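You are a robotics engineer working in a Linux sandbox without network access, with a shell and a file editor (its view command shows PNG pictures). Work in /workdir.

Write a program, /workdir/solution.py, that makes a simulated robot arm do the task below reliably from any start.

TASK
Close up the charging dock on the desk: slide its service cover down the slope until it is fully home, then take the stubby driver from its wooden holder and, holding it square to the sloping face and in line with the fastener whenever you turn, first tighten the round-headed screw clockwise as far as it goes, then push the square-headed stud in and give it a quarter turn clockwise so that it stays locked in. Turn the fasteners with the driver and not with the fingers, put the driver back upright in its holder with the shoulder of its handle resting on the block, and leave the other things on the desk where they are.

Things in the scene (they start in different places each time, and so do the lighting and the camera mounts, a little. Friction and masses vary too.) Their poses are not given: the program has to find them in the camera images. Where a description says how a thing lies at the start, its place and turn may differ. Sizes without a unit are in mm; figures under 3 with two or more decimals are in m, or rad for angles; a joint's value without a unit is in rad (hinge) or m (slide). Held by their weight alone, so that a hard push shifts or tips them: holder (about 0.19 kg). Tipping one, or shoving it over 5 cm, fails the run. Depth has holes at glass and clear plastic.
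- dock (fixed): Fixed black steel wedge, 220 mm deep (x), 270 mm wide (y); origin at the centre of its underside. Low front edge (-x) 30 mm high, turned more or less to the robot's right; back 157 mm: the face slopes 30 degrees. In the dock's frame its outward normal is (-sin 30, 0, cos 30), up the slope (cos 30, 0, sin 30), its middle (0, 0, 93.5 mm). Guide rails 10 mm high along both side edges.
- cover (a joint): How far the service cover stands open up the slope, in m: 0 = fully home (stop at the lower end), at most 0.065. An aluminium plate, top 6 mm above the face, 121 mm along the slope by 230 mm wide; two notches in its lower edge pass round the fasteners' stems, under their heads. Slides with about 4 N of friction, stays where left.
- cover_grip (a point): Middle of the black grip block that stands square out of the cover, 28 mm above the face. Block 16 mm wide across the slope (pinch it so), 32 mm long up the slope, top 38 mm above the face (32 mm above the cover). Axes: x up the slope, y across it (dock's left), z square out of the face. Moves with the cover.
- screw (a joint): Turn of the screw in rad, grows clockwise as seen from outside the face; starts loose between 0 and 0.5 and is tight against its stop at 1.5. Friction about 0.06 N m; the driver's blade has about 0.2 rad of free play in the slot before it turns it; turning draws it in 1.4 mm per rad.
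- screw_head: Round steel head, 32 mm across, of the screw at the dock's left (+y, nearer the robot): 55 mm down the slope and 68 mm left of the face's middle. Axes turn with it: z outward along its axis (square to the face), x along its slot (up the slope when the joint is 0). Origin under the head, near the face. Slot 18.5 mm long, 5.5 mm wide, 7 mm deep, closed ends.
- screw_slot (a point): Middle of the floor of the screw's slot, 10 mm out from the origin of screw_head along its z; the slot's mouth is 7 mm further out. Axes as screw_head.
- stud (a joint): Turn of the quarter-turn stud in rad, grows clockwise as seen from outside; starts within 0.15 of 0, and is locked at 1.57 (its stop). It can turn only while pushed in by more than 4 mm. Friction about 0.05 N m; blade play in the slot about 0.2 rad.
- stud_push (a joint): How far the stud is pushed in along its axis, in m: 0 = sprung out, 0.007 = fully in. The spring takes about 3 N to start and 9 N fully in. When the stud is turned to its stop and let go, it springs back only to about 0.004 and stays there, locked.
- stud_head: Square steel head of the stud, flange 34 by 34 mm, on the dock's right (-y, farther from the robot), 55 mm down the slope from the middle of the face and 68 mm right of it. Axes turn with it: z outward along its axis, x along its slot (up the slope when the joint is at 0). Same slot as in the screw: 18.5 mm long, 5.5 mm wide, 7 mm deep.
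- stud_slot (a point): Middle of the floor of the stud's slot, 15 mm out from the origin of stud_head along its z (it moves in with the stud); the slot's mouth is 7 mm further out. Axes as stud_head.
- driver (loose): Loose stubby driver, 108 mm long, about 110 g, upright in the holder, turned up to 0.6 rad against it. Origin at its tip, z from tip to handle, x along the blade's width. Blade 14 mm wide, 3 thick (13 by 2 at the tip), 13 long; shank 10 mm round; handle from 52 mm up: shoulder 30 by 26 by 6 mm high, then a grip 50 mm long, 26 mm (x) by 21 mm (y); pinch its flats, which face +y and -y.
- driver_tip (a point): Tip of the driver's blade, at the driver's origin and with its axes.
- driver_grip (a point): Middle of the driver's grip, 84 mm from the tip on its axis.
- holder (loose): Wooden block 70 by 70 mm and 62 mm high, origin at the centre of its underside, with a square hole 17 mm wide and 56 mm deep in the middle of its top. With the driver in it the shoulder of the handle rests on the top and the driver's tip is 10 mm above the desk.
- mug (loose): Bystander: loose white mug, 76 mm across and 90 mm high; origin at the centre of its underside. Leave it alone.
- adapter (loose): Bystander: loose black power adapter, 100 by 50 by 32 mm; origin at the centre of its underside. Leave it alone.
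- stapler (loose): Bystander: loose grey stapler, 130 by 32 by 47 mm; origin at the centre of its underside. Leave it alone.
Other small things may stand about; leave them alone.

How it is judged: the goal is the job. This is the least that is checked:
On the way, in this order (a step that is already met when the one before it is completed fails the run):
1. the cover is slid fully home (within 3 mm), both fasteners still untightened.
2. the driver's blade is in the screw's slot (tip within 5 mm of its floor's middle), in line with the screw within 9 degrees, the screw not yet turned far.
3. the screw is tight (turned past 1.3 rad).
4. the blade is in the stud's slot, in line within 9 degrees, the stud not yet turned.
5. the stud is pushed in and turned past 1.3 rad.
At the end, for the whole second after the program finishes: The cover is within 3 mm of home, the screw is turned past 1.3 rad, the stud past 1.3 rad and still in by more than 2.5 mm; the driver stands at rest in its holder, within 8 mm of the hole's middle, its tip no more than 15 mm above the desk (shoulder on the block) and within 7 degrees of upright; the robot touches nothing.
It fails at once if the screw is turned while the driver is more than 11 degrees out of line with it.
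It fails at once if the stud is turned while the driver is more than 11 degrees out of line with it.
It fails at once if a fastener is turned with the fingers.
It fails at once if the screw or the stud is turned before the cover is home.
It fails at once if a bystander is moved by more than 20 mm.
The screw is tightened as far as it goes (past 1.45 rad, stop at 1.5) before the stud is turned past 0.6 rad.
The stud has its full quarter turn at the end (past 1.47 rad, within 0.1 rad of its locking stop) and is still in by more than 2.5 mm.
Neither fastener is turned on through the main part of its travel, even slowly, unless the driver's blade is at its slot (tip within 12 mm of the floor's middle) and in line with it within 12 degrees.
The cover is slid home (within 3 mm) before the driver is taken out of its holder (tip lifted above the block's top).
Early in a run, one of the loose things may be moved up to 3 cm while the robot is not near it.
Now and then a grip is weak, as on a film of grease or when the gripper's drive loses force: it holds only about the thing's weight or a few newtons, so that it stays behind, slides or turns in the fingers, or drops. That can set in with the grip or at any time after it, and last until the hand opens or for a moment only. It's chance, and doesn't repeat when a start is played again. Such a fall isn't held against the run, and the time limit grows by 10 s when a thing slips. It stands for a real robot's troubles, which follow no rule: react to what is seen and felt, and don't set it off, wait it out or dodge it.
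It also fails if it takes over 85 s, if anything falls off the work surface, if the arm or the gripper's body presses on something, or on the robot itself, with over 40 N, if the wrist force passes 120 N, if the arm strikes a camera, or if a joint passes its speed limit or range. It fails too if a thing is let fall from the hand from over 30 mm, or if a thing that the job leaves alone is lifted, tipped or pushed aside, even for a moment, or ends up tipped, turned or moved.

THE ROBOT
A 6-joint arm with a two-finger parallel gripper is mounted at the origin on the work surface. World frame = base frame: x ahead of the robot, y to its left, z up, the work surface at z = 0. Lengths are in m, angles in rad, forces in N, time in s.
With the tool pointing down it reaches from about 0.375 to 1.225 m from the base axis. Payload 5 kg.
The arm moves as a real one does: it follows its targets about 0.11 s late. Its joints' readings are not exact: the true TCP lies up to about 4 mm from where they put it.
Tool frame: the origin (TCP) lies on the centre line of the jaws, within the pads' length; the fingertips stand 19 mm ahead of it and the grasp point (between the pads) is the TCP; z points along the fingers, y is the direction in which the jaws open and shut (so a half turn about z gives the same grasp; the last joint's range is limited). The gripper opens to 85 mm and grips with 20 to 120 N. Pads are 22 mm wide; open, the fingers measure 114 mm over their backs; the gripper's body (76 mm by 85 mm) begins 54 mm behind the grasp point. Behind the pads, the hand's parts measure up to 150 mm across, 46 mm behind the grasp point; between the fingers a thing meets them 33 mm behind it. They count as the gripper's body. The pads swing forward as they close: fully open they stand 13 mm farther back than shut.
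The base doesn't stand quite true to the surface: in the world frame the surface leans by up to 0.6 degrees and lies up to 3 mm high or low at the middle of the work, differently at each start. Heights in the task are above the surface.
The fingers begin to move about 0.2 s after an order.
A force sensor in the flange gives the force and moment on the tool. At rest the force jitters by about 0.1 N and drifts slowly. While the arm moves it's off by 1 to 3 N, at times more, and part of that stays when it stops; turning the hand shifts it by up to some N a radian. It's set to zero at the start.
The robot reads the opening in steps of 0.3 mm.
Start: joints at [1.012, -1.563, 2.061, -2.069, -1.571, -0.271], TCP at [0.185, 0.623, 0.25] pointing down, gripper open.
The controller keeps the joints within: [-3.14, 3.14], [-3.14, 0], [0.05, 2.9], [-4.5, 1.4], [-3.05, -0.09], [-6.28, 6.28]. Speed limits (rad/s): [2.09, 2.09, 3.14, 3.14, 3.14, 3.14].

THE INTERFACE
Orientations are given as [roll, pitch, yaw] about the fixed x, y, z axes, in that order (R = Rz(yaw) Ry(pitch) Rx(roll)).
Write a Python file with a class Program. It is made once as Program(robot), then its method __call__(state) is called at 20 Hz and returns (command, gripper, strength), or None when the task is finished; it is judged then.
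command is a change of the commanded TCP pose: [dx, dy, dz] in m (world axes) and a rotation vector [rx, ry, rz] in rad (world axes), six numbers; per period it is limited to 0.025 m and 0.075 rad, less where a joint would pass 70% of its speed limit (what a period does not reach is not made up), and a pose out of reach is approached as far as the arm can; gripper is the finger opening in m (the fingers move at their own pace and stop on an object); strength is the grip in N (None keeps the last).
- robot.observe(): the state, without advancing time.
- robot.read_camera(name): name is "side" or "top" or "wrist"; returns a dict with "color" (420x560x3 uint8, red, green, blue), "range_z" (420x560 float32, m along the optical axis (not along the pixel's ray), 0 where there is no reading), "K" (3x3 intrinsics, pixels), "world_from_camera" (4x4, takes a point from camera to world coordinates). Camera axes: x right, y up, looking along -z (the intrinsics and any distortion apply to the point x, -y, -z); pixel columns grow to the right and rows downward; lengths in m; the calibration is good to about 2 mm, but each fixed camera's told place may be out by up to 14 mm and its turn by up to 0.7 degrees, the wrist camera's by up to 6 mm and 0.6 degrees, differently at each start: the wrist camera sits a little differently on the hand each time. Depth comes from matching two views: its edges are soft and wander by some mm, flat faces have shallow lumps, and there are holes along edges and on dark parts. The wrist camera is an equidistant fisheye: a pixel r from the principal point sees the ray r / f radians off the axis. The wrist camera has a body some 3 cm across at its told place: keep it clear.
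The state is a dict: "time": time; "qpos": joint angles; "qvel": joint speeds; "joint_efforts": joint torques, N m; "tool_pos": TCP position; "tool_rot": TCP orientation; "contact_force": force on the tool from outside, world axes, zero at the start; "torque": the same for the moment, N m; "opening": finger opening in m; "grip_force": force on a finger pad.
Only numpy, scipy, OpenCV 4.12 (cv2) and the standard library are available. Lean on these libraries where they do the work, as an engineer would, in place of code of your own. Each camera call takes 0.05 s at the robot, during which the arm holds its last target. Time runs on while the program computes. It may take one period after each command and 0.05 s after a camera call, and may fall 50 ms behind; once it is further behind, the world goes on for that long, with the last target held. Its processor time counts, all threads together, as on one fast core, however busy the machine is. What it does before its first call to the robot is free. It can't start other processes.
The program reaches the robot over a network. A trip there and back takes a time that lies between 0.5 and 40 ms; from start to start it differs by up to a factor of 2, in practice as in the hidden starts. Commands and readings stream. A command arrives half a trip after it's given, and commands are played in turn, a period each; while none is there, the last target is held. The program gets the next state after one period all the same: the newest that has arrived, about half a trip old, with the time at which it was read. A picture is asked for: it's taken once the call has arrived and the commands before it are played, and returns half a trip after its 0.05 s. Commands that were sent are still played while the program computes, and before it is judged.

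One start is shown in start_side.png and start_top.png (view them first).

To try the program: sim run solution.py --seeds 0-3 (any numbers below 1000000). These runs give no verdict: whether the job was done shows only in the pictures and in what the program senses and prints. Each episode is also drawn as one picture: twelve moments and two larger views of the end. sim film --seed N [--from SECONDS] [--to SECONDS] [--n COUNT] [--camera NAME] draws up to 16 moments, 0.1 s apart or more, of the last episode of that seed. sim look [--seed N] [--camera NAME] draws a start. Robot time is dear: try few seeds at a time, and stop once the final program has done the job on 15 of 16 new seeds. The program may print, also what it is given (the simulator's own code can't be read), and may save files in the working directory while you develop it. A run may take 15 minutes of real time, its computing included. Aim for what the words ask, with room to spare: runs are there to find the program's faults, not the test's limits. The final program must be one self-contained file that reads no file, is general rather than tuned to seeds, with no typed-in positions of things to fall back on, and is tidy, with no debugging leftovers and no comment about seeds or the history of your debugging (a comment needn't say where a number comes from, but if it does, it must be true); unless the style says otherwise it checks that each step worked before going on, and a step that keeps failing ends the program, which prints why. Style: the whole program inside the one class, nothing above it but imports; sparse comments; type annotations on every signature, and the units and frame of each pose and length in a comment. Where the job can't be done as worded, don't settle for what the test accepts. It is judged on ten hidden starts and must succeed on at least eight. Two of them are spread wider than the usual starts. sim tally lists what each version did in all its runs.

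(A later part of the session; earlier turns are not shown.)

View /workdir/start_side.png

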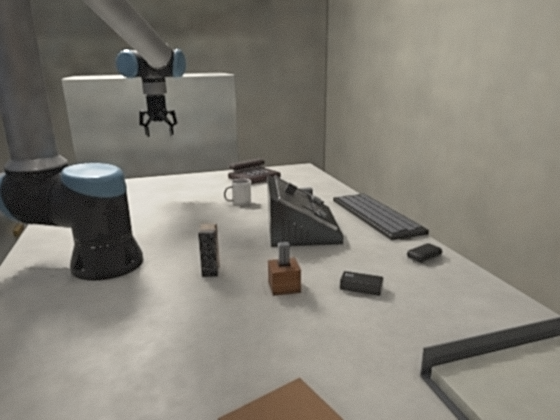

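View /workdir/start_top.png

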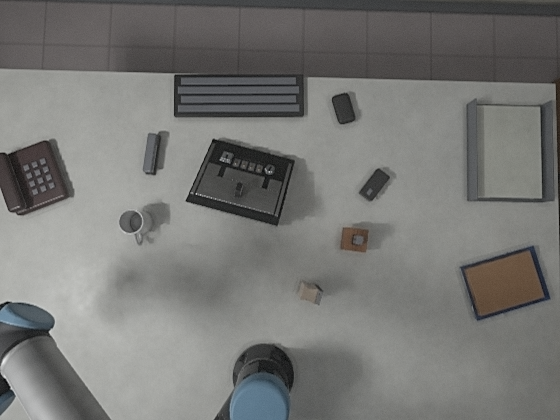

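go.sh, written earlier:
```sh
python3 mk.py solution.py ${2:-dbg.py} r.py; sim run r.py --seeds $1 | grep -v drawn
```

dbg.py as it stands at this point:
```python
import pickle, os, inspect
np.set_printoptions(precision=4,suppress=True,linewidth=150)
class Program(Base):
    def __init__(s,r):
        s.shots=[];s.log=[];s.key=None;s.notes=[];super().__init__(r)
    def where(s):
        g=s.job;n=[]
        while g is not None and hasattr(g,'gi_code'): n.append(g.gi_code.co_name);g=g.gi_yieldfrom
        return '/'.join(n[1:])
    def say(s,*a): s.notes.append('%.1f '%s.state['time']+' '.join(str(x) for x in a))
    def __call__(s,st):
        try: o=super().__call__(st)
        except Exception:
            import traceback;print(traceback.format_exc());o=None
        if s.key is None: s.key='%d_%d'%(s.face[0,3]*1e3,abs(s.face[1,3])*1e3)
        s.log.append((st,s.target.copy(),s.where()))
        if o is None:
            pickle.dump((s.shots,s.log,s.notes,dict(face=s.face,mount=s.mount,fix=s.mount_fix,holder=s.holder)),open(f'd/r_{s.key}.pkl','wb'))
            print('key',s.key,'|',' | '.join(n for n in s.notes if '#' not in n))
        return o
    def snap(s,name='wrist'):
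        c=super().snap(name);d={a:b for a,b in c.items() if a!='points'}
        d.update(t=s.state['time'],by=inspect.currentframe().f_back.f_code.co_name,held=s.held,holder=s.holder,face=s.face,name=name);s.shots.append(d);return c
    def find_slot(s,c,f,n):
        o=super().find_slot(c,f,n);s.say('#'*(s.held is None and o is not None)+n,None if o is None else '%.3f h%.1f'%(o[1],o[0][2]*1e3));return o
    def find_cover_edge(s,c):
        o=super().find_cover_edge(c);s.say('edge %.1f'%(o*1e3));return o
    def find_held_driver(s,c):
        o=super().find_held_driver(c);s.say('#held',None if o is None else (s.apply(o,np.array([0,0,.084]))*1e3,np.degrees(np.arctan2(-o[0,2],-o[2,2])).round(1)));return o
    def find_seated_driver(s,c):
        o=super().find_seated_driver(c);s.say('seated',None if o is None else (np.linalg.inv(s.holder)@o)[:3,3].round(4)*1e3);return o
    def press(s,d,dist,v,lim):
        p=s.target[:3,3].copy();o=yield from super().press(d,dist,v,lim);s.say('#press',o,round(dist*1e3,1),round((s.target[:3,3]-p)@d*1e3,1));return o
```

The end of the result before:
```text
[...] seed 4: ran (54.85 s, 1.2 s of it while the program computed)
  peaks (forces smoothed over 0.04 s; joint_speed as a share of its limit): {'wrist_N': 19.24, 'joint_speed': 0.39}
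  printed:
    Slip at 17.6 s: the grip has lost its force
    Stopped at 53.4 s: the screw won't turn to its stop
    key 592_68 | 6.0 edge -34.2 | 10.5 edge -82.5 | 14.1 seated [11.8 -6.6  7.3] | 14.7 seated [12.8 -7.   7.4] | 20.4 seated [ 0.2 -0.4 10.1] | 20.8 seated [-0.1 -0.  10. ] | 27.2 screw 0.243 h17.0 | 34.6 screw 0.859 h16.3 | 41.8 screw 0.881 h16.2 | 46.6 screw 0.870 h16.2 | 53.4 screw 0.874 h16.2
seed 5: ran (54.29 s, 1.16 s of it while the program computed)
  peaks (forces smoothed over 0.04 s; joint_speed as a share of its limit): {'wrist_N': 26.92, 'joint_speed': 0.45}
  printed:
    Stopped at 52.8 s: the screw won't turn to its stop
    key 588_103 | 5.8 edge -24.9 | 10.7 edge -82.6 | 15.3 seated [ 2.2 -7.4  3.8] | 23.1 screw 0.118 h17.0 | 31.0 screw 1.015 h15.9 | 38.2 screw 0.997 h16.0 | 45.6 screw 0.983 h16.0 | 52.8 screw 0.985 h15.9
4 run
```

```bash
cd /workdir; cat > lg.py <<'E'
import numpy as np,pickle,sys
from scipy.spatial.transform import Rotation as Ro
np.set_printoptions(precision=2,suppress=True,linewidth=170)
sh,log,notes,x=pickle.load(open(f'd/r_{sys.argv[1]}.pkl','rb'))
a,b=float(sys.argv[2]),float(sys.argv[3]);k=int(sys.argv[4]) if len(sys.argv)>4 else 1
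F=x['face'][:3,:3] if len(sys.argv)<6 else np.eye(3);o=x['face'][:3,3]*(len(sys.argv)<6)
for st,T,tag in [l for l in log if a<=l[0]['time']<=b][::k]:
    R=F.T@Ro.from_euler('xyz',st['tool_rot']).as_matrix()
    print('%.2f'%st['time'],'F',st['contact_force']@F,'T',st['torque']@F,'p',(st['tool_pos']-o)@F*1e3,'a %.3f'%np.arctan2(R[1,0],-R[0,0]),round(st['opening']*1e3,1),round(st['grip_force']),tag[-28:])
print([n for n in notes if a<=float(n.split()[0])<=b])
E
python3 lg.py 531_20 21.5 27 2; python3 lg.py 531_20 29 34 3;python3 lg.py 592_68 16.9 18.2 1 w
```

```bash
cd /workdir; sim film --seed 3 --from 23 --to 27 --n 8 --camera wrist; sim film --seed 3 --from 23 --to 27 --n 4
```

```text
21.54 F [-0.24  3.37 -1.64] T [ 0.04  1.14 -0.02] p [-55.57  68.1  105.4 ] a 0.241 19.9 98 fasten/drive/press/press
21.64 F [-0.66  3.32 -1.2 ] T [ 0.04  1.15 -0.02] p [-55.57  68.11 104.59] a 0.241 19.9 98 fasten/drive/press/press
21.74 F [-1.09  3.27 -0.82] T [ 0.04  1.15 -0.02] p [-55.56  68.08 103.72] a 0.241 19.9 98 fasten/drive/press/press
21.84 F [-0.78  3.18 -1.06] T [ 0.03  1.14 -0.01] p [-55.56  68.07 102.84] a 0.241 19.9 98 fasten/drive/press/press
21.94 F [-0.55  2.71 -0.97] T [ 0.04  1.15 -0.02] p [-55.56  68.08 101.97] a 0.241 19.9 98 fasten/drive/press/press
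22.04 F [-1.56  2.87 -1.14] T [ 0.04  1.15 -0.02] p [-55.56  68.07 101.08] a 0.241 19.9 98 fasten/drive/press/press
22.14 F [-1.22  3.54 -1.52] T [ 0.04  1.15 -0.02] p [-55.56  68.07 100.21] a 0.241 19.9 98 fasten/drive/press/press
22.24 F [-1.16  3.14 -1.31] T [ 0.04  1.15 -0.02] p [-55.56  68.07  99.35] a 0.241 19.9 98 fasten/drive/press/press
22.34 F [-0.52  2.4  -0.97] T [ 0.04  1.15 -0.01] p [-55.56  68.07  98.47] a 0.241 19.9 98 fasten/drive/press/press
22.44 F [-1.02  3.04 -1.1 ] T [ 0.03  1.14 -0.01] p [-55.56  68.08  97.59] a 0.241 19.9 98 fasten/drive/press/press
22.54 F [-0.72  2.98 -0.68] T [ 0.04  1.14 -0.02] p [-55.56  68.07  96.71] a 0.241 19.9 98 fasten/drive/press/press
22.64 F [-1.3   3.2  -0.87] T [ 0.04  1.14 -0.02] p [-55.57  68.07  95.84] a 0.241 19.9 98 fasten/drive/press/press
22.74 F [0.3  2.45 7.11] T [-0.15  0.55 -0.02] p [-55.67  68.11  95.26] a 0.241 19.9 98 asten/drive/press/press/wait
22.84 F [-0.87  2.76  3.09] T [-0.05  0.96 -0.02] p [-55.74  68.14  95.35] a 0.241 19.9 98 asten/drive/press/press/wait
22.94 F [-1.29  2.89  1.09] T [ 0.03  1.29 -0.01] p [-55.67  68.1   95.4 ] a 0.241 19.9 98 fasten/drive/turn/glide
23.09 F [-1.21  3.09 -1.36] T [ 0.03  1.14 -0.02] p [-55.55  68.06  95.56] a 0.241 19.9 98 fasten/drive/turn
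23.19 F [-1.4   2.78 -1.32] T [ 0.04  1.15 -0.01] p [-55.57  68.07  96.41] a 0.246 19.9 98 fasten/drive/turn
23.29 F [-1.27  3.08 -1.35] T [ 0.03  1.14 -0.01] p [-55.59  68.08  96.69] a 0.277 19.9 98 fasten/drive/turn
23.39 F [-1.33  3.31 -0.75] T [ 0.04  1.14 -0.02] p [-55.56  68.08  96.71] a 0.341 19.9 98 fasten/drive/turn
23.49 F [-0.98  3.41 -1.44] T [ 0.04  1.14 -0.02] p [-55.56  68.08  96.71] a 0.418 19.9 98 fasten/drive/turn
23.64 F [-0.57  3.28 -0.68] T [0.09 1.09 0.07] p [-55.57  68.09  96.68] a 0.509 19.9 98 fasten/drive/turn
23.74 F [0.05 3.28 0.01] T [0.11 0.92 0.21] p [-55.58  68.1   96.64] a 0.580 19.9 98 fasten/drive/turn
23.84 F [-0.29  2.5   0.62] T [0.1  1.11 0.25] p [-55.62  68.12  96.62] a 0.658 19.9 98 fasten/drive/turn
23.94 F [0.12 2.73 2.29] T [0.1  1.04 0.3 ] p [-55.65  68.13  96.59] a 0.737 19.9 98 fasten/drive/turn
24.10 F [1.06 3.45 2.94] T [0.1  0.75 0.35] p [-55.67  68.13  96.56] a 0.830 19.9 98 fasten/drive/turn
24.20 F [1.83 3.6  4.22] T [-0.02  0.33  0.38] p [-55.63  68.12  96.51] a 0.900 19.9 98 fasten/drive/turn
24.30 F [3.28 3.17 5.17] T [-0.09  0.17  0.43] p [-55.64  68.12  96.48] a 0.978 19.9 98 fasten/drive/turn
24.40 F [3.89 3.41 6.07] T [-0.14  0.05  0.47] p [-55.64  68.12  96.46] a 1.057 19.9 99 fasten/drive/turn
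24.55 F [4.16 2.93 7.37] T [-0.2  -0.08  0.53] p [-55.66  68.12  96.43] a 1.149 19.9 99 fasten/drive/turn
24.65 F [4.1  2.98 9.23] T [-0.28 -0.28  0.57] p [-55.68  68.12  96.4 ] a 1.220 19.9 99 fasten/drive/turn
24.75 F [4.93 2.97 9.57] T [-0.34 -0.38  0.59] p [-55.68  68.13  96.38] a 1.296 19.9 99 fasten/drive/turn/wait
24.85 F [ 1.06  3.01 -1.76] T [-0.14  1.17  0.6 ] p [-55.57  68.05  95.62] a 1.331 19.9 98 fasten/drive/turn/glide
24.95 F [ 0.93  3.19 -1.42] T [-0.05  1.28  0.6 ] p [-55.56  68.02  95.49] a 1.336 19.9 98 fasten/drive/turn/glide
25.05 F [ 0.23  2.62 -0.9 ] T [-0.06  1.23  0.5 ] p [-55.56  68.04  95.53] a 1.317 19.9 98 fasten/drive/turn/glide
25.15 F [-0.07  3.24 -0.96] T [-0.13  1.19  0.4 ] p [-55.57  68.01  95.56] a 1.281 19.9 98 fasten/drive/turn/glide
25.25 F [-0.41  2.88 -1.72] T [-0.11  1.3   0.38] p [-55.57  68.03  95.63] a 1.253 19.9 98 fasten/drive/glide
25.35 F [-0.12  3.37 -2.88] T [-0.17  1.44  0.31] p [-55.52  67.94  96.74] a 1.243 19.9 98 fasten/drive/glide
25.45 F [ 0.11  2.4  -3.95] T [-0.35  1.5   0.04] p [-55.47  67.94 100.76] a 1.241 19.9 98 fasten/drive/glide
25.55 F [ 0.72  3.29 -1.37] T [ 0.04  1.13 -0.01] p [-55.54  68.04 107.5 ] a 1.241 19.9 98 fasten/drive/glide
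25.65 F [ 0.82  3.86 -1.19] T [ 0.03  1.12 -0.01] p [-55.59  68.08 114.73] a 1.241 19.9 98 fasten/drive/glide
25.75 F [ 0.84  3.08 -1.53] T [ 0.03  1.12 -0.01] p [-55.62  68.09 120.49] a 1.241 19.9 98 fasten/go/glide
25.85 F [ 0.39  4.27 -1.11] T [ 0.04  1.14 -0.01] p [-55.57  68.1  123.14] a 1.239 19.9 98 fasten/go/glide
25.95 F [-0.16  4.15 -2.4 ] T [ 0.04  1.15 -0.  ] p [-54.94  68.12 123.7 ] a 1.220 19.9 98 fasten/go/glide
26.05 F [-0.36  4.08 -2.41] T [ 0.03  1.14 -0.01] p [-53.51  68.11 124.02] a 1.177 19.9 98 fasten/go/glide
26.15 F [-0.8   2.69 -1.12] T [ 0.04  1.15 -0.01] p [-51.31  68.08 124.47] a 1.110 19.9 98 fasten/go/glide
26.25 F [-0.39  3.69 -0.95] T [ 0.04  1.15 -0.01] p [-48.48  68.06 125.06] a 1.023 19.9 98 fasten/go/glide
26.35 F [-1.2   3.72 -1.51] T [ 0.05  1.15 -0.02] p [-45.12  68.06 125.76] a 0.921 19.9 98 fasten/go/glide
26.45 F [-1.51  3.02 -1.59] T [ 0.03  1.15 -0.01] p [-41.4   68.05 126.53] a 0.807 19.9 98 fasten/go/glide
26.55 F [-0.24  3.96 -1.4 ] T [ 0.04  1.14 -0.01] p [-37.46  68.04 127.34] a 0.687 19.9 98 fasten/go/glide
26.65 F [-0.85  3.74 -2.29] T [ 0.04  1.14 -0.02] p [-33.44  68.03 128.17] a 0.564 19.9 98 fasten/go/glide
26.75 F [-1.83  3.29 -1.39] T [ 0.04  1.14 -0.01] p [-29.49  68.02 128.98] a 0.443 19.9 98 fasten/go/glide
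26.85 F [-2.11  3.04 -1.68] T [ 0.03  1.13 -0.01] p [-25.74  68.02 129.76] a 0.329 19.9 98 fasten/go/glide
26.95 F [-2.27  2.84 -2.14] T [ 0.03  1.14 -0.01] p [-22.36  68.01 130.45] a 0.225 19.9 98 fasten/go/glide
['22.9 #press True 14.0 10.7', '22.9 #held (array([-0.2386,  0.    ,  0.6719]), np.float64(0.2))', '23.5 #held (array([-0.3721,  0.    ,  0.6682]), np.float64(-0.1))', '23.9 #held (array([-0.2166,  0.    ,  0.6724]), np.float64(0.1))', '24.4 #held (array([-0.3751,  0.    ,  0.7173]), np.float64(-0.1))']
29.04 F [ 0.41  3.58 -1.03] T [ 0.04  1.13 -0.01] p [-55.55  68.39 105.21] a 0.813 19.9 98 fasten/drive/press/press
29.19 F [ 0.35  3.42 -1.56] T [ 0.04  1.13 -0.02] p [-55.56  68.42 104.37] a 0.813 19.9 98 fasten/drive/press/press
29.34 F [ 0.13  4.29 -0.75] T [ 0.04  1.13 -0.02] p [-55.55  68.39 103.08] a 0.813 19.9 98 fasten/drive/press/press
29.49 F [ 0.14  3.43 -1.02] T [ 0.04  1.14 -0.01] p [-55.55  68.38 101.76] a 0.813 19.9 98 fasten/drive/press/press
29.64 F [-0.33  3.4  -1.5 ] T [ 0.05  1.14 -0.02] p [-55.55  68.38 100.44] a 0.813 19.9 98 fasten/drive/press/press
29.79 F [-0.25  3.46 -1.38] T [ 0.04  1.14 -0.02] p [-55.55  68.38  99.14] a 0.813 19.9 98 fasten/drive/press/press
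29.94 F [-0.18  3.69 -0.43] T [ 0.04  1.14 -0.01] p [-55.54  68.39  97.83] a 0.813 19.9 98 fasten/drive/press/press
30.09 F [-0.05  3.99 -0.51] T [ 0.05  1.14 -0.01] p [-55.54  68.38  96.52] a 0.813 19.9 98 fasten/drive/press/press
30.24 F [1.14 3.83 5.03] T [ 0.07  0.75 -0.01] p [-55.58  68.4   95.27] a 0.813 19.9 99 asten/drive/press/press/wait
30.39 F [-0.47  3.51  0.68] T [-0.08  1.22 -0.01] p [-55.64  68.41  95.38] a 0.813 19.9 99 asten/drive/press/press/wait
30.60 F [ 0.17  4.12 -1.12] T [ 0.03  1.13 -0.01] p [-55.52  68.36  95.55] a 0.813 19.9 99 fasten/drive/turn
30.75 F [-0.35  3.94 -0.87] T [ 0.04  1.13 -0.01] p [-55.57  68.39  96.62] a 0.830 19.9 99 fasten/drive/turn
30.90 F [-0.16  3.91 -1.3 ] T [ 0.04  1.13 -0.02] p [-55.54  68.38  96.71] a 0.914 19.9 98 fasten/drive/turn
31.10 F [-1.98  2.92 -1.54] T [-0.42  1.86  0.04] p [-55.65  68.32  96.75] a 1.054 19.9 98 fasten/drive/turn
31.25 F [-0.31  1.82 -0.56] T [-0.42  1.71  0.21] p [-55.69  68.33  96.71] a 1.152 19.9 98 fasten/drive/turn
31.40 F [-0.72  2.49  1.01] T [-0.2   1.82  0.54] p [-55.73  68.36  96.67] a 1.270 19.9 99 fasten/drive/turn
31.60 F [ 0.1   2.6  -1.11] T [-0.43  1.63  0.63] p [-55.64  68.3   96.51] a 1.399 19.9 98 fasten/drive/turn/wait
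31.75 F [-0.77  2.53 -1.37] T [-0.47  1.66  0.64] p [-55.61  68.27  96.22] a 1.430 19.9 98 fasten/drive/turn/glide
31.90 F [-0.91  1.89 -1.86] T [-0.46  1.7   0.52] p [-55.62  68.28  96.24] a 1.409 19.9 98 fasten/drive/turn/glide
32.05 F [-0.63  2.11 -1.71] T [-0.46  1.71  0.42] p [-55.62  68.27  96.32] a 1.357 19.9 98 fasten/drive/glide
32.20 F [-0.64  2.1  -2.93] T [-0.53  1.8   0.33] p [-55.58  68.24  97.48] a 1.336 19.9 98 fasten/drive/glide
32.35 F [ 1.15  4.23 -2.27] T [ 0.05  1.13 -0.01] p [-55.49  68.29 104.56] a 1.334 19.9 98 fasten/drive/glide
32.50 F [ 0.48  4.7  -2.09] T [ 0.04  1.12 -0.01] p [-55.57  68.38 115.4 ] a 1.333 19.9 98 fasten/drive/glide
32.65 F [ 0.9   4.07 -1.11] T [ 0.04  1.13 -0.01] p [-55.62  68.42 122.91] a 1.333 19.9 98 fasten/go/glide
32.80 F [ 1.41  3.91 -1.78] T [ 0.04  1.14 -0.01] p [-55.03  68.42 124.34] a 1.315 19.9 98 fasten/go/glide
32.95 F [ 0.5   5.03 -1.49] T [ 0.03  1.14 -0.01] p [-52.99  68.38 124.77] a 1.248 19.9 98 fasten/go/glide
33.10 F [ 0.39  4.54 -1.65] T [ 0.04  1.14 -0.01] p [-49.57  68.33 125.42] a 1.136 19.9 98 fasten/go/glide
33.25 F [-0.45  3.62 -1.41] T [ 0.04  1.14 -0.01] p [-45.11  68.28 126.26] a 0.990 19.9 98 fasten/go/glide
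33.40 F [-1.15  4.75 -1.05] T [ 0.04  1.15 -0.01] p [-39.97  68.23 127.25] a 0.821 19.9 98 fasten/go/glide
33.55 F [-0.89  4.87  0.36] T [ 0.04  1.14 -0.02] p [-34.51  68.18 128.28] a 0.642 19.9 98 fasten/go/glide
33.70 F [-1.71  2.73 -1.63] T [ 0.04  1.14 -0.01] p [-29.1   68.13 129.3 ] a 0.464 19.9 98 fasten/go/glide
33.85 F [-0.8   1.32 -2.31] T [ 0.03  1.14 -0.01] p [-24.12  68.08 130.25] a 0.300 19.9 98 fasten/go/glide
34.00 F [-1.91  3.39 -0.46] T [ 0.03  1.14 -0.01] p [-19.91  68.04 131.04] a 0.162 19.9 98 fasten/go/glide
['30.4 #press True 14.0 10.0', '30.4 #held (array([-0.1161,  0.    ,  0.6166]), np.float64(0.5))', '31.0 #held (array([-0.2123,  0.    ,  0.5802]), np.float64(-0.1))', '31.4 #held (array([-0.3091,  0.    ,  0.6724]), np.float64(-0.4))']
16.93 F [2.44 7.16 0.92] T [ 0.17 -0.18 -0.07] p [ 587.63 -350.01   92.64] a -2.843 19.9 98 take_driver/pinch
16.98 F [2.17 7.21 2.24] T [ 0.27 -0.13 -0.08] p [ 587.62 -350.01   92.6 ] a -2.843 19.9 98 take_driver/pinch/wait
17.02 F [1.44 7.38 2.74] T [ 0.23 -0.13 -0.08] p [ 587.62 -350.01   92.6 ] a -2.843 19.9 98 take_driver/pinch/wait
17.07 F [1.74 7.19 3.06] T [ 0.23 -0.13 -0.08] p [ 587.62 -350.02   92.61] a -2.843 19.9 98 take_driver/glide
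17.12 F [ 1.88  7.19 -0.03] T [ 0.18 -0.13 -0.07] p [ 587.6  -349.99   92.65] a -2.843 19.9 98 take_driver/glide
17.18 F [ 1.22  7.32 -1.57] T [ 0.23 -0.06 -0.08] p [ 587.42 -349.81   93.05] a -2.843 19.9 98 take_driver/glide
17.23 F [ 1.83  6.83 -2.04] T [ 0.23 -0.08 -0.07] p [ 587.3  -349.71   94.78] a -2.843 19.9 98 take_driver/glide
17.27 F [ 1.58  6.46 -1.63] T [ 0.24 -0.08 -0.08] p [ 587.31 -349.7    97.99] a -2.843 19.9 98 take_driver/glide
17.32 F [ 2.53  8.2  -0.33] T [ 0.24 -0.08 -0.08] p [ 587.4  -349.79  102.13] a -2.843 19.9 98 take_driver/glide
17.38 F [1.93 7.43 0.09] T [ 0.24 -0.09 -0.08] p [ 587.55 -349.89  106.29] a -2.843 19.9 98 take_driver/wait
17.43 F [ 1.63  7.03 -0.75] T [ 0.23 -0.09 -0.07] p [ 587.7  -350.02  109.5 ] a -2.843 19.9 98 take_driver/wait
17.48 F [ 2.21  7.01 -0.98] T [ 0.23 -0.09 -0.07] p [ 587.77 -350.07  111.29] a -2.843 19.9 98 take_driver/glide
17.57 F [ 2.3   7.81 -1.33] T [ 0.24 -0.09 -0.08] p [ 587.67 -350.    112.32] a -2.843 20.7 30 take_driver/glide
17.62 F [ 1.73  6.99 -2.44] T [ 0.24 -0.08 -0.08] p [ 587.56 -349.91  113.05] a -2.843 20.9 10 turn_driver/stow/press/press
17.78 F [ 1.93  7.24 -0.52] T [ 0.23 -0.09 -0.07] p [ 587.77 -350.06  118.09] a -2.843 19.9 99 turn_driver/stow/press/press
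17.83 F [1.54 6.94 0.04] T [ 0.23 -0.08 -0.08] p [ 587.82 -350.12  117.54] a -2.843 19.9 99 turn_driver/stow/press/press
17.88 F [ 1.41  7.86 -0.75] T [ 0.23 -0.07 -0.07] p [ 587.78 -350.09  115.78] a -2.843 19.9 99 turn_driver/stow/press/press
17.93 F [ 1.62  7.97 -0.41] T [ 0.24 -0.07 -0.07] p [ 587.7  -350.04  113.44] a -2.843 19.9 99 turn_driver/stow/press/press
17.98 F [ 2.    7.16 -0.73] T [ 0.23 -0.07 -0.07] p [ 587.64 -349.98  110.86] a -2.843 19.9 99 turn_driver/stow/press/press
18.03 F [1.62 7.15 0.04] T [ 0.22 -0.07 -0.07] p [ 587.59 -349.94  108.22] a -2.843 19.9 99 turn_driver/stow/press/press
18.08 F [ 2.52  6.76 -0.19] T [ 0.23 -0.08 -0.07] p [ 587.55 -349.92  105.54] a -2.843 19.9 99 turn_driver/stow/press/press
18.13 F [ 1.98  7.29 -0.82] T [ 0.22 -0.08 -0.07] p [ 587.51 -349.88  102.97] a -2.843 19.9 99 turn_driver/stow/press/press
18.18 F [ 1.36  6.68 -1.06] T [ 0.22 -0.06 -0.07] p [ 587.4  -349.79  101.19] a -2.843 19.9 99 turn_driver/stow/press/press
['17.5 #held (array([0.2488, 0.    , 0.4138]), np.float64(0.1))', '17.6 #held (array([0.1842, 0.    , 0.3752]), np.float64(-0.2))', '17.6 #held (array([0.0149, 0.    , 5.6559]), np.float64(-0.6))']
```

```text
picture: /workdir/pics/part_0_3.png
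picture: /workdir/pics/part_1_3.png
```

```bash
cd /workdir; cat > sv.py <<'E'
import numpy as np,pickle,sys,cv2
sh,log,notes,x=pickle.load(open(f'd/r_{sys.argv[1]}.pkl','rb'))
a,b=float(sys.argv[2]),float(sys.argv[3]);ims=[]
for s in sh:
    if a<=s['t']<=b:
        im=s['color'][...,::-1].copy()
        if len(sys.argv)>4: im=cv2.resize(im[170:370,200:350],None,fx=2.7,fy=2.7,interpolation=cv2.INTER_CUBIC)
        cv2.putText(im,'%.1f %s'%(s['t'],s['by']),(5,20),0,.6,(0,0,255),2);ims.append(im)
n=4 if len(sys.argv)>4 else 3
ims=ims[:12]
while len(ims)%n: ims.append(ims[0]*0)
cv2.imwrite('a.png',np.vstack([np.hstack(ims[i:i+n]) for i in range(0,len(ims),n)]))
E
python3 sv.py 531_20 21 32 z
```

View /workdir/a.png

View /workdir/pics/part_1_3.png

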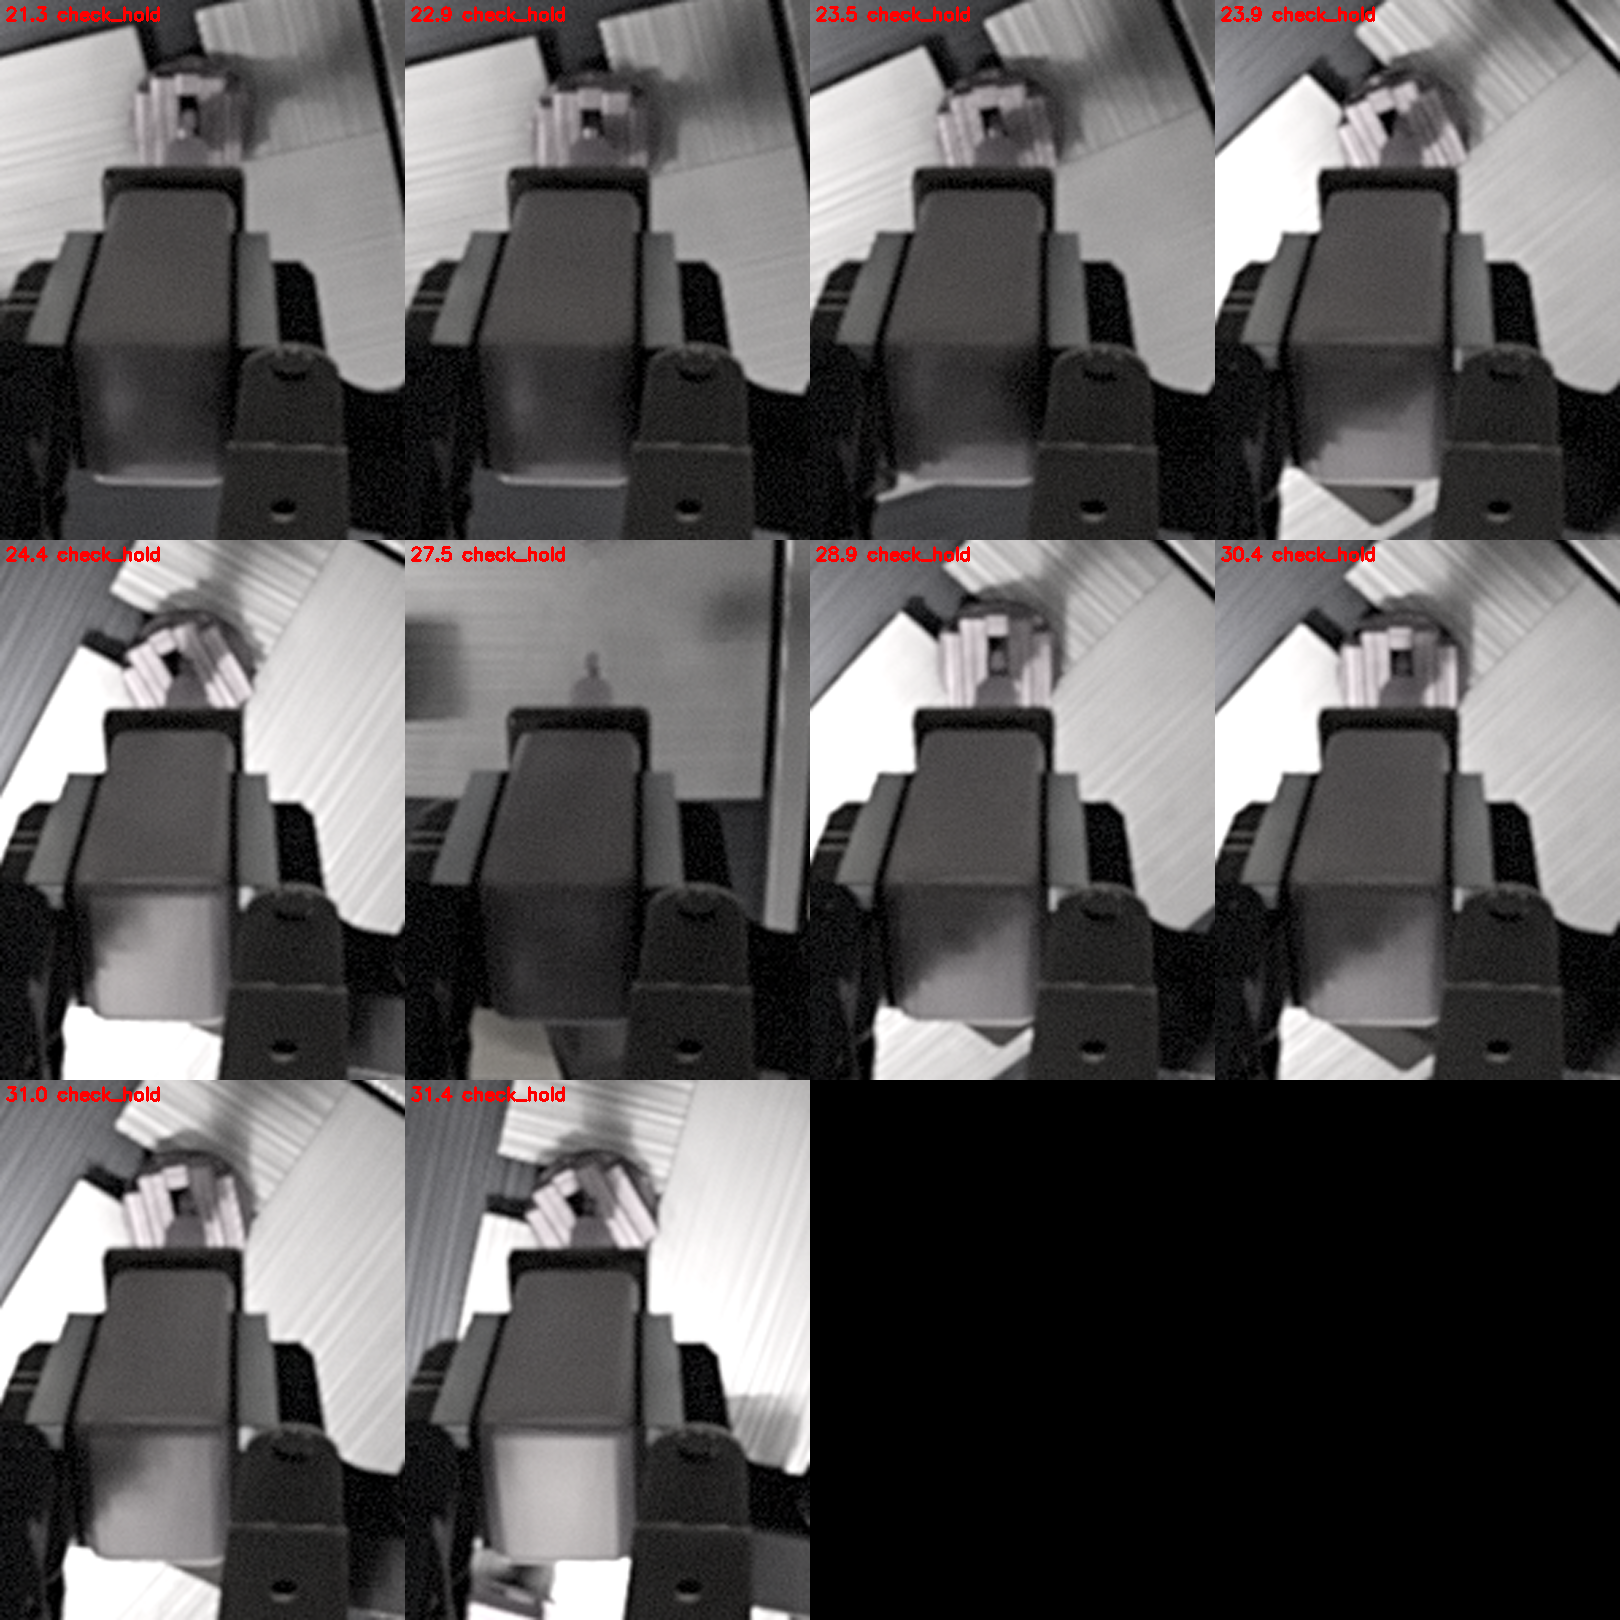

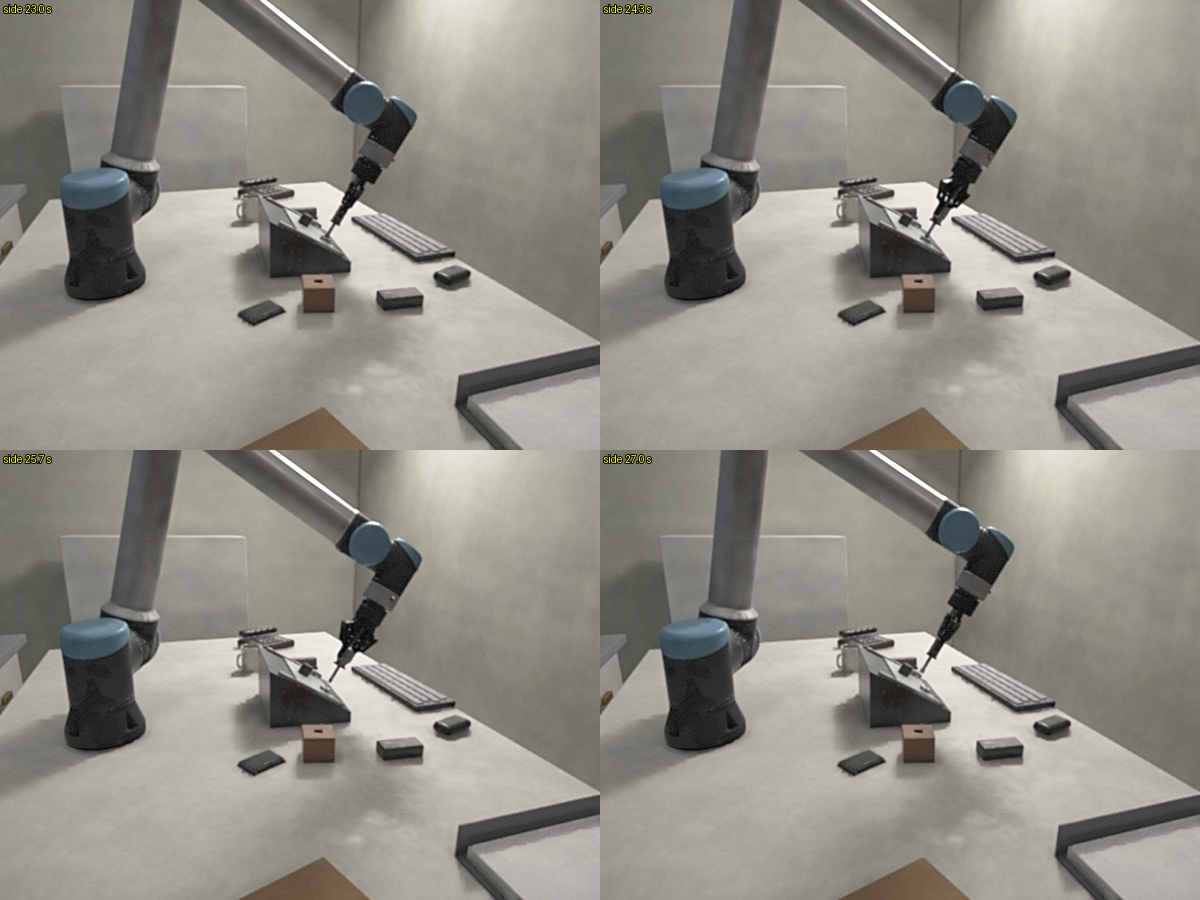

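```bash
cd /workdir; rm d/r_*; python3 - <<'E'
s=open('dbg.py').read()
s=s.replace("s.shots.append(d);return c","d['range_z']=(d['range_z']*2e4).clip(0,65535).astype('u2');s.shots.append(d);s.shots=s.shots[-55:];return c")
open('dbg.py','w').write(s)
open('dbg2.py','w').write(s+'''
    def turn(self, mouth, tip, remaining, lead):
        if not lead:
            yield from super().turn(mouth,tip,remaining,lead);return
        def at(angle,t=0):
            sink = lead * np.clip(angle - self.PLAY - t/2, 0, remaining)
            return mouth @ self.pose((0, 0, tip - sink), (0, 0, -angle)) @ self.for_driver()
        yield from self.glide(at(0.0))
        start=self.state["torque"] @ mouth[:3, 2];t=0;angle=0
        while angle<remaining+1.1 and t<1.6:
            angle+=.025
            self.target=at(angle,t)
            yield
            t=self.state["torque"] @ mouth[:3, 2]-start
        yield from self.wait(.3)
        self.check_hold()
        yield from self.glide(at(remaining+self.PLAY))
''')
E
bash go.sh 3-3 dbg2.py;  python3 lg.py 531_20 22.8 30 2
```

```text
seed 3: ran (53.21 s, 0.59 s of it while the program computed)
  peaks (forces smoothed over 0.04 s; joint_speed as a share of its limit): {'wrist_N': 24.46, 'joint_speed': 0.39}
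  printed:
    Done at 51.8 s
    key 531_20 | 5.7 edge -31.6 | 10.3 edge -82.1 | 13.7 seated [-0.2 10.3  8.4] | 14.2 seated [-0.2 10.7  8.4] | 20.3 screw 0.240 h17.0 | 32.1 screw 1.488 h15.6 | 33.1 stud 0.081 h21.5 | 43.1 stud 1.579 h17.7 | 51.8 seated [ 0.5 -0.7 10.7]
1 run
22.83 F [-1.62  3.09  0.59] T [ 0.03  1.28 -0.02] p [-55.62  68.11  95.52] a 0.240 19.9 98 fasten/drive/turn/glide
22.98 F [-1.44  2.69 -1.24] T [ 0.04  1.14 -0.02] p [-55.5   68.06  95.67] a 0.240 19.9 98 fasten/drive/turn
23.08 F [-0.97  2.8  -1.43] T [ 0.04  1.14 -0.01] p [-55.52  68.07  96.52] a 0.251 19.9 98 fasten/drive/turn
23.18 F [-0.68  3.09 -0.25] T [ 0.03  1.14 -0.02] p [-55.53  68.08  96.79] a 0.291 19.9 98 fasten/drive/turn
23.28 F [-1.5   3.16 -1.19] T [ 0.04  1.14 -0.02] p [-55.52  68.09  96.82] a 0.339 19.9 98 fasten/drive/turn
23.38 F [-1.33  3.56 -1.16] T [ 0.04  1.14 -0.01] p [-55.52  68.08  96.82] a 0.388 19.9 98 fasten/drive/turn
23.48 F [-0.87  2.99 -1.68] T [ 0.15  1.09 -0.01] p [-55.51  68.09  96.82] a 0.438 19.9 98 fasten/drive/turn
23.58 F [-0.93  4.31 -1.8 ] T [0.17 1.07 0.03] p [-55.52  68.11  96.8 ] a 0.488 19.9 98 fasten/drive/turn
23.68 F [-0.55  4.17 -1.01] T [0.19 1.11 0.11] p [-55.52  68.11  96.78] a 0.538 19.9 98 fasten/drive/turn
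23.78 F [ 0.15  3.9  -0.88] T [0.2  0.91 0.21] p [-55.52  68.12  96.77] a 0.588 19.9 98 fasten/drive/turn
23.88 F [-0.6   3.19 -0.39] T [0.19 1.23 0.23] p [-55.54  68.11  96.77] a 0.638 19.9 98 fasten/drive/turn
23.98 F [-0.75  4.45 -0.63] T [0.18 1.23 0.26] p [-55.56  68.12  96.77] a 0.688 19.9 98 fasten/drive/turn
24.08 F [-1.16  3.21 -0.11] T [0.18 1.22 0.29] p [-55.57  68.12  96.76] a 0.738 19.9 98 fasten/drive/turn
24.18 F [-0.25  3.83 -0.12] T [0.17 1.17 0.32] p [-55.58  68.12  96.74] a 0.788 19.9 98 fasten/drive/turn
24.28 F [-0.48  3.82  0.86] T [0.16 1.14 0.35] p [-55.59  68.12  96.72] a 0.838 19.9 98 fasten/drive/turn
24.38 F [-0.75  3.49  0.48] T [0.19 1.47 0.37] p [-55.61  68.12  96.72] a 0.888 19.9 98 fasten/drive/turn
24.48 F [-0.8   4.79  0.74] T [0.31 1.66 0.39] p [-55.67  68.16  96.71] a 0.938 19.9 98 fasten/drive/turn
24.58 F [-0.89  4.58  1.52] T [0.33 1.62 0.42] p [-55.7   68.18  96.69] a 0.988 19.9 98 fasten/drive/turn
24.68 F [-1.21  5.44  2.11] T [0.35 1.56 0.45] p [-55.71  68.19  96.69] a 1.038 19.9 98 fasten/drive/turn
24.78 F [-0.56  4.8   1.91] T [0.38 1.6  0.48] p [-55.71  68.2   96.67] a 1.088 19.9 98 fasten/drive/turn
24.88 F [-0.1   4.88  2.31] T [0.42 1.56 0.51] p [-55.73  68.2   96.66] a 1.138 19.9 98 fasten/drive/turn
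24.98 F [-0.34  3.76  1.9 ] T [0.44 1.5  0.54] p [-55.74  68.21  96.65] a 1.188 19.9 98 fasten/drive/turn
25.08 F [-0.18  4.66  2.64] T [0.45 1.43 0.57] p [-55.74  68.22  96.63] a 1.238 19.9 98 fasten/drive/turn
25.18 F [-0.44  4.81  4.59] T [0.47 1.37 0.6 ] p [-55.75  68.22  96.62] a 1.288 19.9 98 fasten/drive/turn
25.28 F [-0.21  4.63  4.03] T [0.49 1.3  0.63] p [-55.76  68.23  96.61] a 1.338 19.9 98 fasten/drive/turn
25.38 F [0.16 4.82 4.95] T [0.49 1.22 0.66] p [-55.76  68.25  96.6 ] a 1.388 19.9 98 fasten/drive/turn
25.48 F [1.09 5.89 5.5 ] T [0.5  1.15 0.7 ] p [-55.76  68.25  96.59] a 1.438 19.9 99 fasten/drive/turn
25.58 F [ 1.64  3.06 -1.81] T [-0.11  1.23  0.68] p [-55.63  68.16  96.28] a 1.488 19.9 98 fasten/drive/turn
25.68 F [ 1.02  3.8  -0.95] T [-0.21  1.34  0.72] p [-55.53  68.03  95.85] a 1.538 19.9 98 fasten/drive/turn
25.78 F [ 1.04  2.67 -0.84] T [-0.21  1.38  0.75] p [-55.54  68.02  95.77] a 1.588 19.9 98 fasten/drive/turn
25.88 F [ 1.11  2.99 -0.8 ] T [-0.23  1.42  0.78] p [-55.55  68.01  95.72] a 1.638 19.9 98 fasten/drive/turn
25.98 F [-0.27  3.22 -2.52] T [-0.25  1.46  0.81] p [-55.55  68.    95.67] a 1.688 19.9 98 fasten/drive/turn
26.08 F [ 1.09  1.91 -3.  ] T [-0.26  1.48  0.83] p [-55.55  68.    95.62] a 1.738 19.9 98 fasten/drive/turn
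26.18 F [ 0.07  2.02 -1.11] T [-0.25  1.52  0.87] p [-55.56  68.    95.58] a 1.788 19.9 98 fasten/drive/turn
26.28 F [ 0.21  2.21 -1.59] T [-0.25  1.57  0.9 ] p [-55.57  67.99  95.53] a 1.838 19.9 99 fasten/drive/turn
26.38 F [-0.46  2.93 -0.9 ] T [-0.23  1.58  0.92] p [-55.58  68.    95.51] a 1.888 19.9 99 fasten/drive/turn
26.48 F [ 0.14  2.68 -0.88] T [-0.23  1.57  0.96] p [-55.6   68.01  95.5 ] a 1.938 19.9 99 fasten/drive/turn
26.58 F [ 1.48  2.84 -0.22] T [-0.21  1.57  0.98] p [-55.61  68.01  95.48] a 1.988 19.9 99 fasten/drive/turn
26.68 F [ 0.75  2.23 -0.07] T [-0.23  1.56  1.  ] p [-55.62  68.02  95.46] a 2.038 19.9 99 fasten/drive/turn
26.78 F [0.42 1.67 0.61] T [-0.18  1.53  1.03] p [-55.63  68.03  95.45] a 2.088 19.9 99 fasten/drive/turn
26.88 F [0.66 2.22 1.11] T [-0.16  1.52  1.04] p [-55.65  68.04  95.45] a 2.138 19.9 99 fasten/drive/turn
26.98 F [0.52 2.63 1.05] T [-0.16  1.48  1.08] p [-55.66  68.05  95.43] a 2.188 19.9 99 fasten/drive/turn
27.08 F [1.75 2.38 1.92] T [-0.25  1.34  1.31] p [-55.66  68.04  95.43] a 2.238 19.9 100 fasten/drive/turn
27.18 F [1.6  2.03 0.65] T [-0.26  1.38  1.41] p [-55.65  68.03  95.44] a 2.288 19.9 100 fasten/drive/turn
27.28 F [2.01 1.16 0.65] T [-0.26  1.37  1.48] p [-55.64  68.02  95.44] a 2.337 19.9 100 fasten/drive/turn
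27.38 F [2.   1.09 2.31] T [-0.2   1.32  1.51] p [-55.64  68.03  95.45] a 2.387 19.9 101 fasten/drive/turn
27.48 F [1.79 1.59 1.76] T [-0.27  1.22  1.52] p [-55.64  68.03  95.44] a 2.437 19.9 101 fasten/drive/turn
27.58 F [-1.4   3.55 -5.07] T [0.42 2.04 1.14] p [-55.58  68.07  95.16] a 2.488 19.9 101 fasten/drive/turn
27.68 F [-0.67  3.37 -5.34] T [0.08 2.24 1.21] p [-55.55  68.04  94.85] a 2.538 19.9 101 fasten/drive/turn
27.78 F [-0.58  4.43 -6.59] T [0.39 2.32 1.16] p [-55.52  68.04  94.72] a 2.586 19.9 101 fasten/drive/turn/wait
27.88 F [-0.79  1.61 -6.6 ] T [-0.1   2.3   1.06] p [-55.5   67.96  94.66] a 2.609 19.9 101 fasten/drive/turn/wait
27.98 F [-1.16  1.89 -7.08] T [-0.11  2.32  1.04] p [-55.5   67.95  94.63] a 2.614 19.9 101 fasten/drive/turn/wait
28.13 F [-0.94  1.74 -7.12] T [-0.12  2.33  1.03] p [-55.49  67.95  94.61] a 2.614 19.9 101 fasten/drive/turn/glide
28.23 F [-1.38  2.44 -7.74] T [-0.07  2.32  0.98] p [-55.49  67.95  94.6 ] a 2.604 19.9 101 fasten/drive/turn/glide
28.33 F [-0.52  1.46 -6.69] T [-0.04  2.32  0.91] p [-55.5   67.97  94.61] a 2.565 19.9 101 fasten/drive/turn/glide
28.43 F [-1.37  1.85 -6.49] T [-0.15  2.28  0.82] p [-55.5   67.97  94.62] a 2.496 19.9 101 fasten/drive/turn/glide
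28.53 F [-0.32 -2.06 -6.01] T [-1.53  2.    0.73] p [-55.46  67.73  94.63] a 2.403 19.9 101 fasten/drive/turn/glide
28.63 F [-0.38 -1.19 -5.62] T [-1.69  1.94  0.6 ] p [-55.48  67.72  94.67] a 2.294 19.9 101 fasten/drive/turn/glide
28.73 F [1.49 2.43 3.73] T [-0.25  1.25  0.55] p [-55.62  67.93  95.05] a 2.177 19.9 102 fasten/drive/turn/glide
28.83 F [1.83 3.43 0.94] T [0.15 1.37 0.37] p [-55.66  68.09  95.41] a 2.059 19.9 102 fasten/drive/turn/glide
28.93 F [1.63 3.41 0.51] T [0.02 1.39 0.23] p [-55.67  68.11  95.41] a 1.949 19.9 102 fasten/drive/turn/glide
29.03 F [1.01 3.83 1.32] T [-0.01  1.43  0.12] p [-55.69  68.13  95.41] a 1.855 19.9 102 fasten/drive/turn/glide
29.13 F [1.04 3.05 1.13] T [-0.08  1.44  0.06] p [-55.68  68.1   95.4 ] a 1.784 19.9 102 fasten/drive/turn/glide
29.23 F [0.77 3.42 0.46] T [-0.03  1.52  0.02] p [-55.68  68.12  95.42] a 1.745 19.9 102 fasten/drive/glide
29.33 F [-0.37  4.12 -2.2 ] T [-0.03  1.97  0.02] p [-55.57  68.    96.28] a 1.733 19.9 101 fasten/drive/glide
29.43 F [ 1.33  3.09 -1.4 ] T [0.03 1.12 0.  ] p [-55.51  68.04 100.39] a 1.731 19.9 102 fasten/drive/glide
29.53 F [ 2.42  3.74 -2.43] T [0.04 1.12 0.  ] p [-55.5   68.06 106.96] a 1.730 19.9 102 fasten/drive/glide
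29.63 F [ 1.08  3.19 -2.23] T [0.03 1.12 0.  ] p [-55.54  68.09 114.15] a 1.730 19.9 102 fasten/drive/glide
29.73 F [ 1.77  3.01 -1.44] T [ 0.03  1.12 -0.01] p [-55.58  68.11 119.91] a 1.730 19.9 102 fasten/go/glide
29.83 F [ 1.57  3.37 -1.85] T [ 0.03  1.12 -0.01] p [-55.56  68.11 122.56] a 1.728 19.9 102 fasten/go/glide
29.93 F [ 1.01  3.56 -1.13] T [ 0.03  1.12 -0.01] p [-55.21  68.1  123.07] a 1.715 19.9 102 fasten/go/glide
['22.8 #press True 14.0 10.7', '22.8 #held (array([-0.3309,  0.    ,  0.7045]), np.float64(0.4))', '28.0 #held (array([-0.387 ,  0.    ,  0.7361]), np.float64(0.4))']
```

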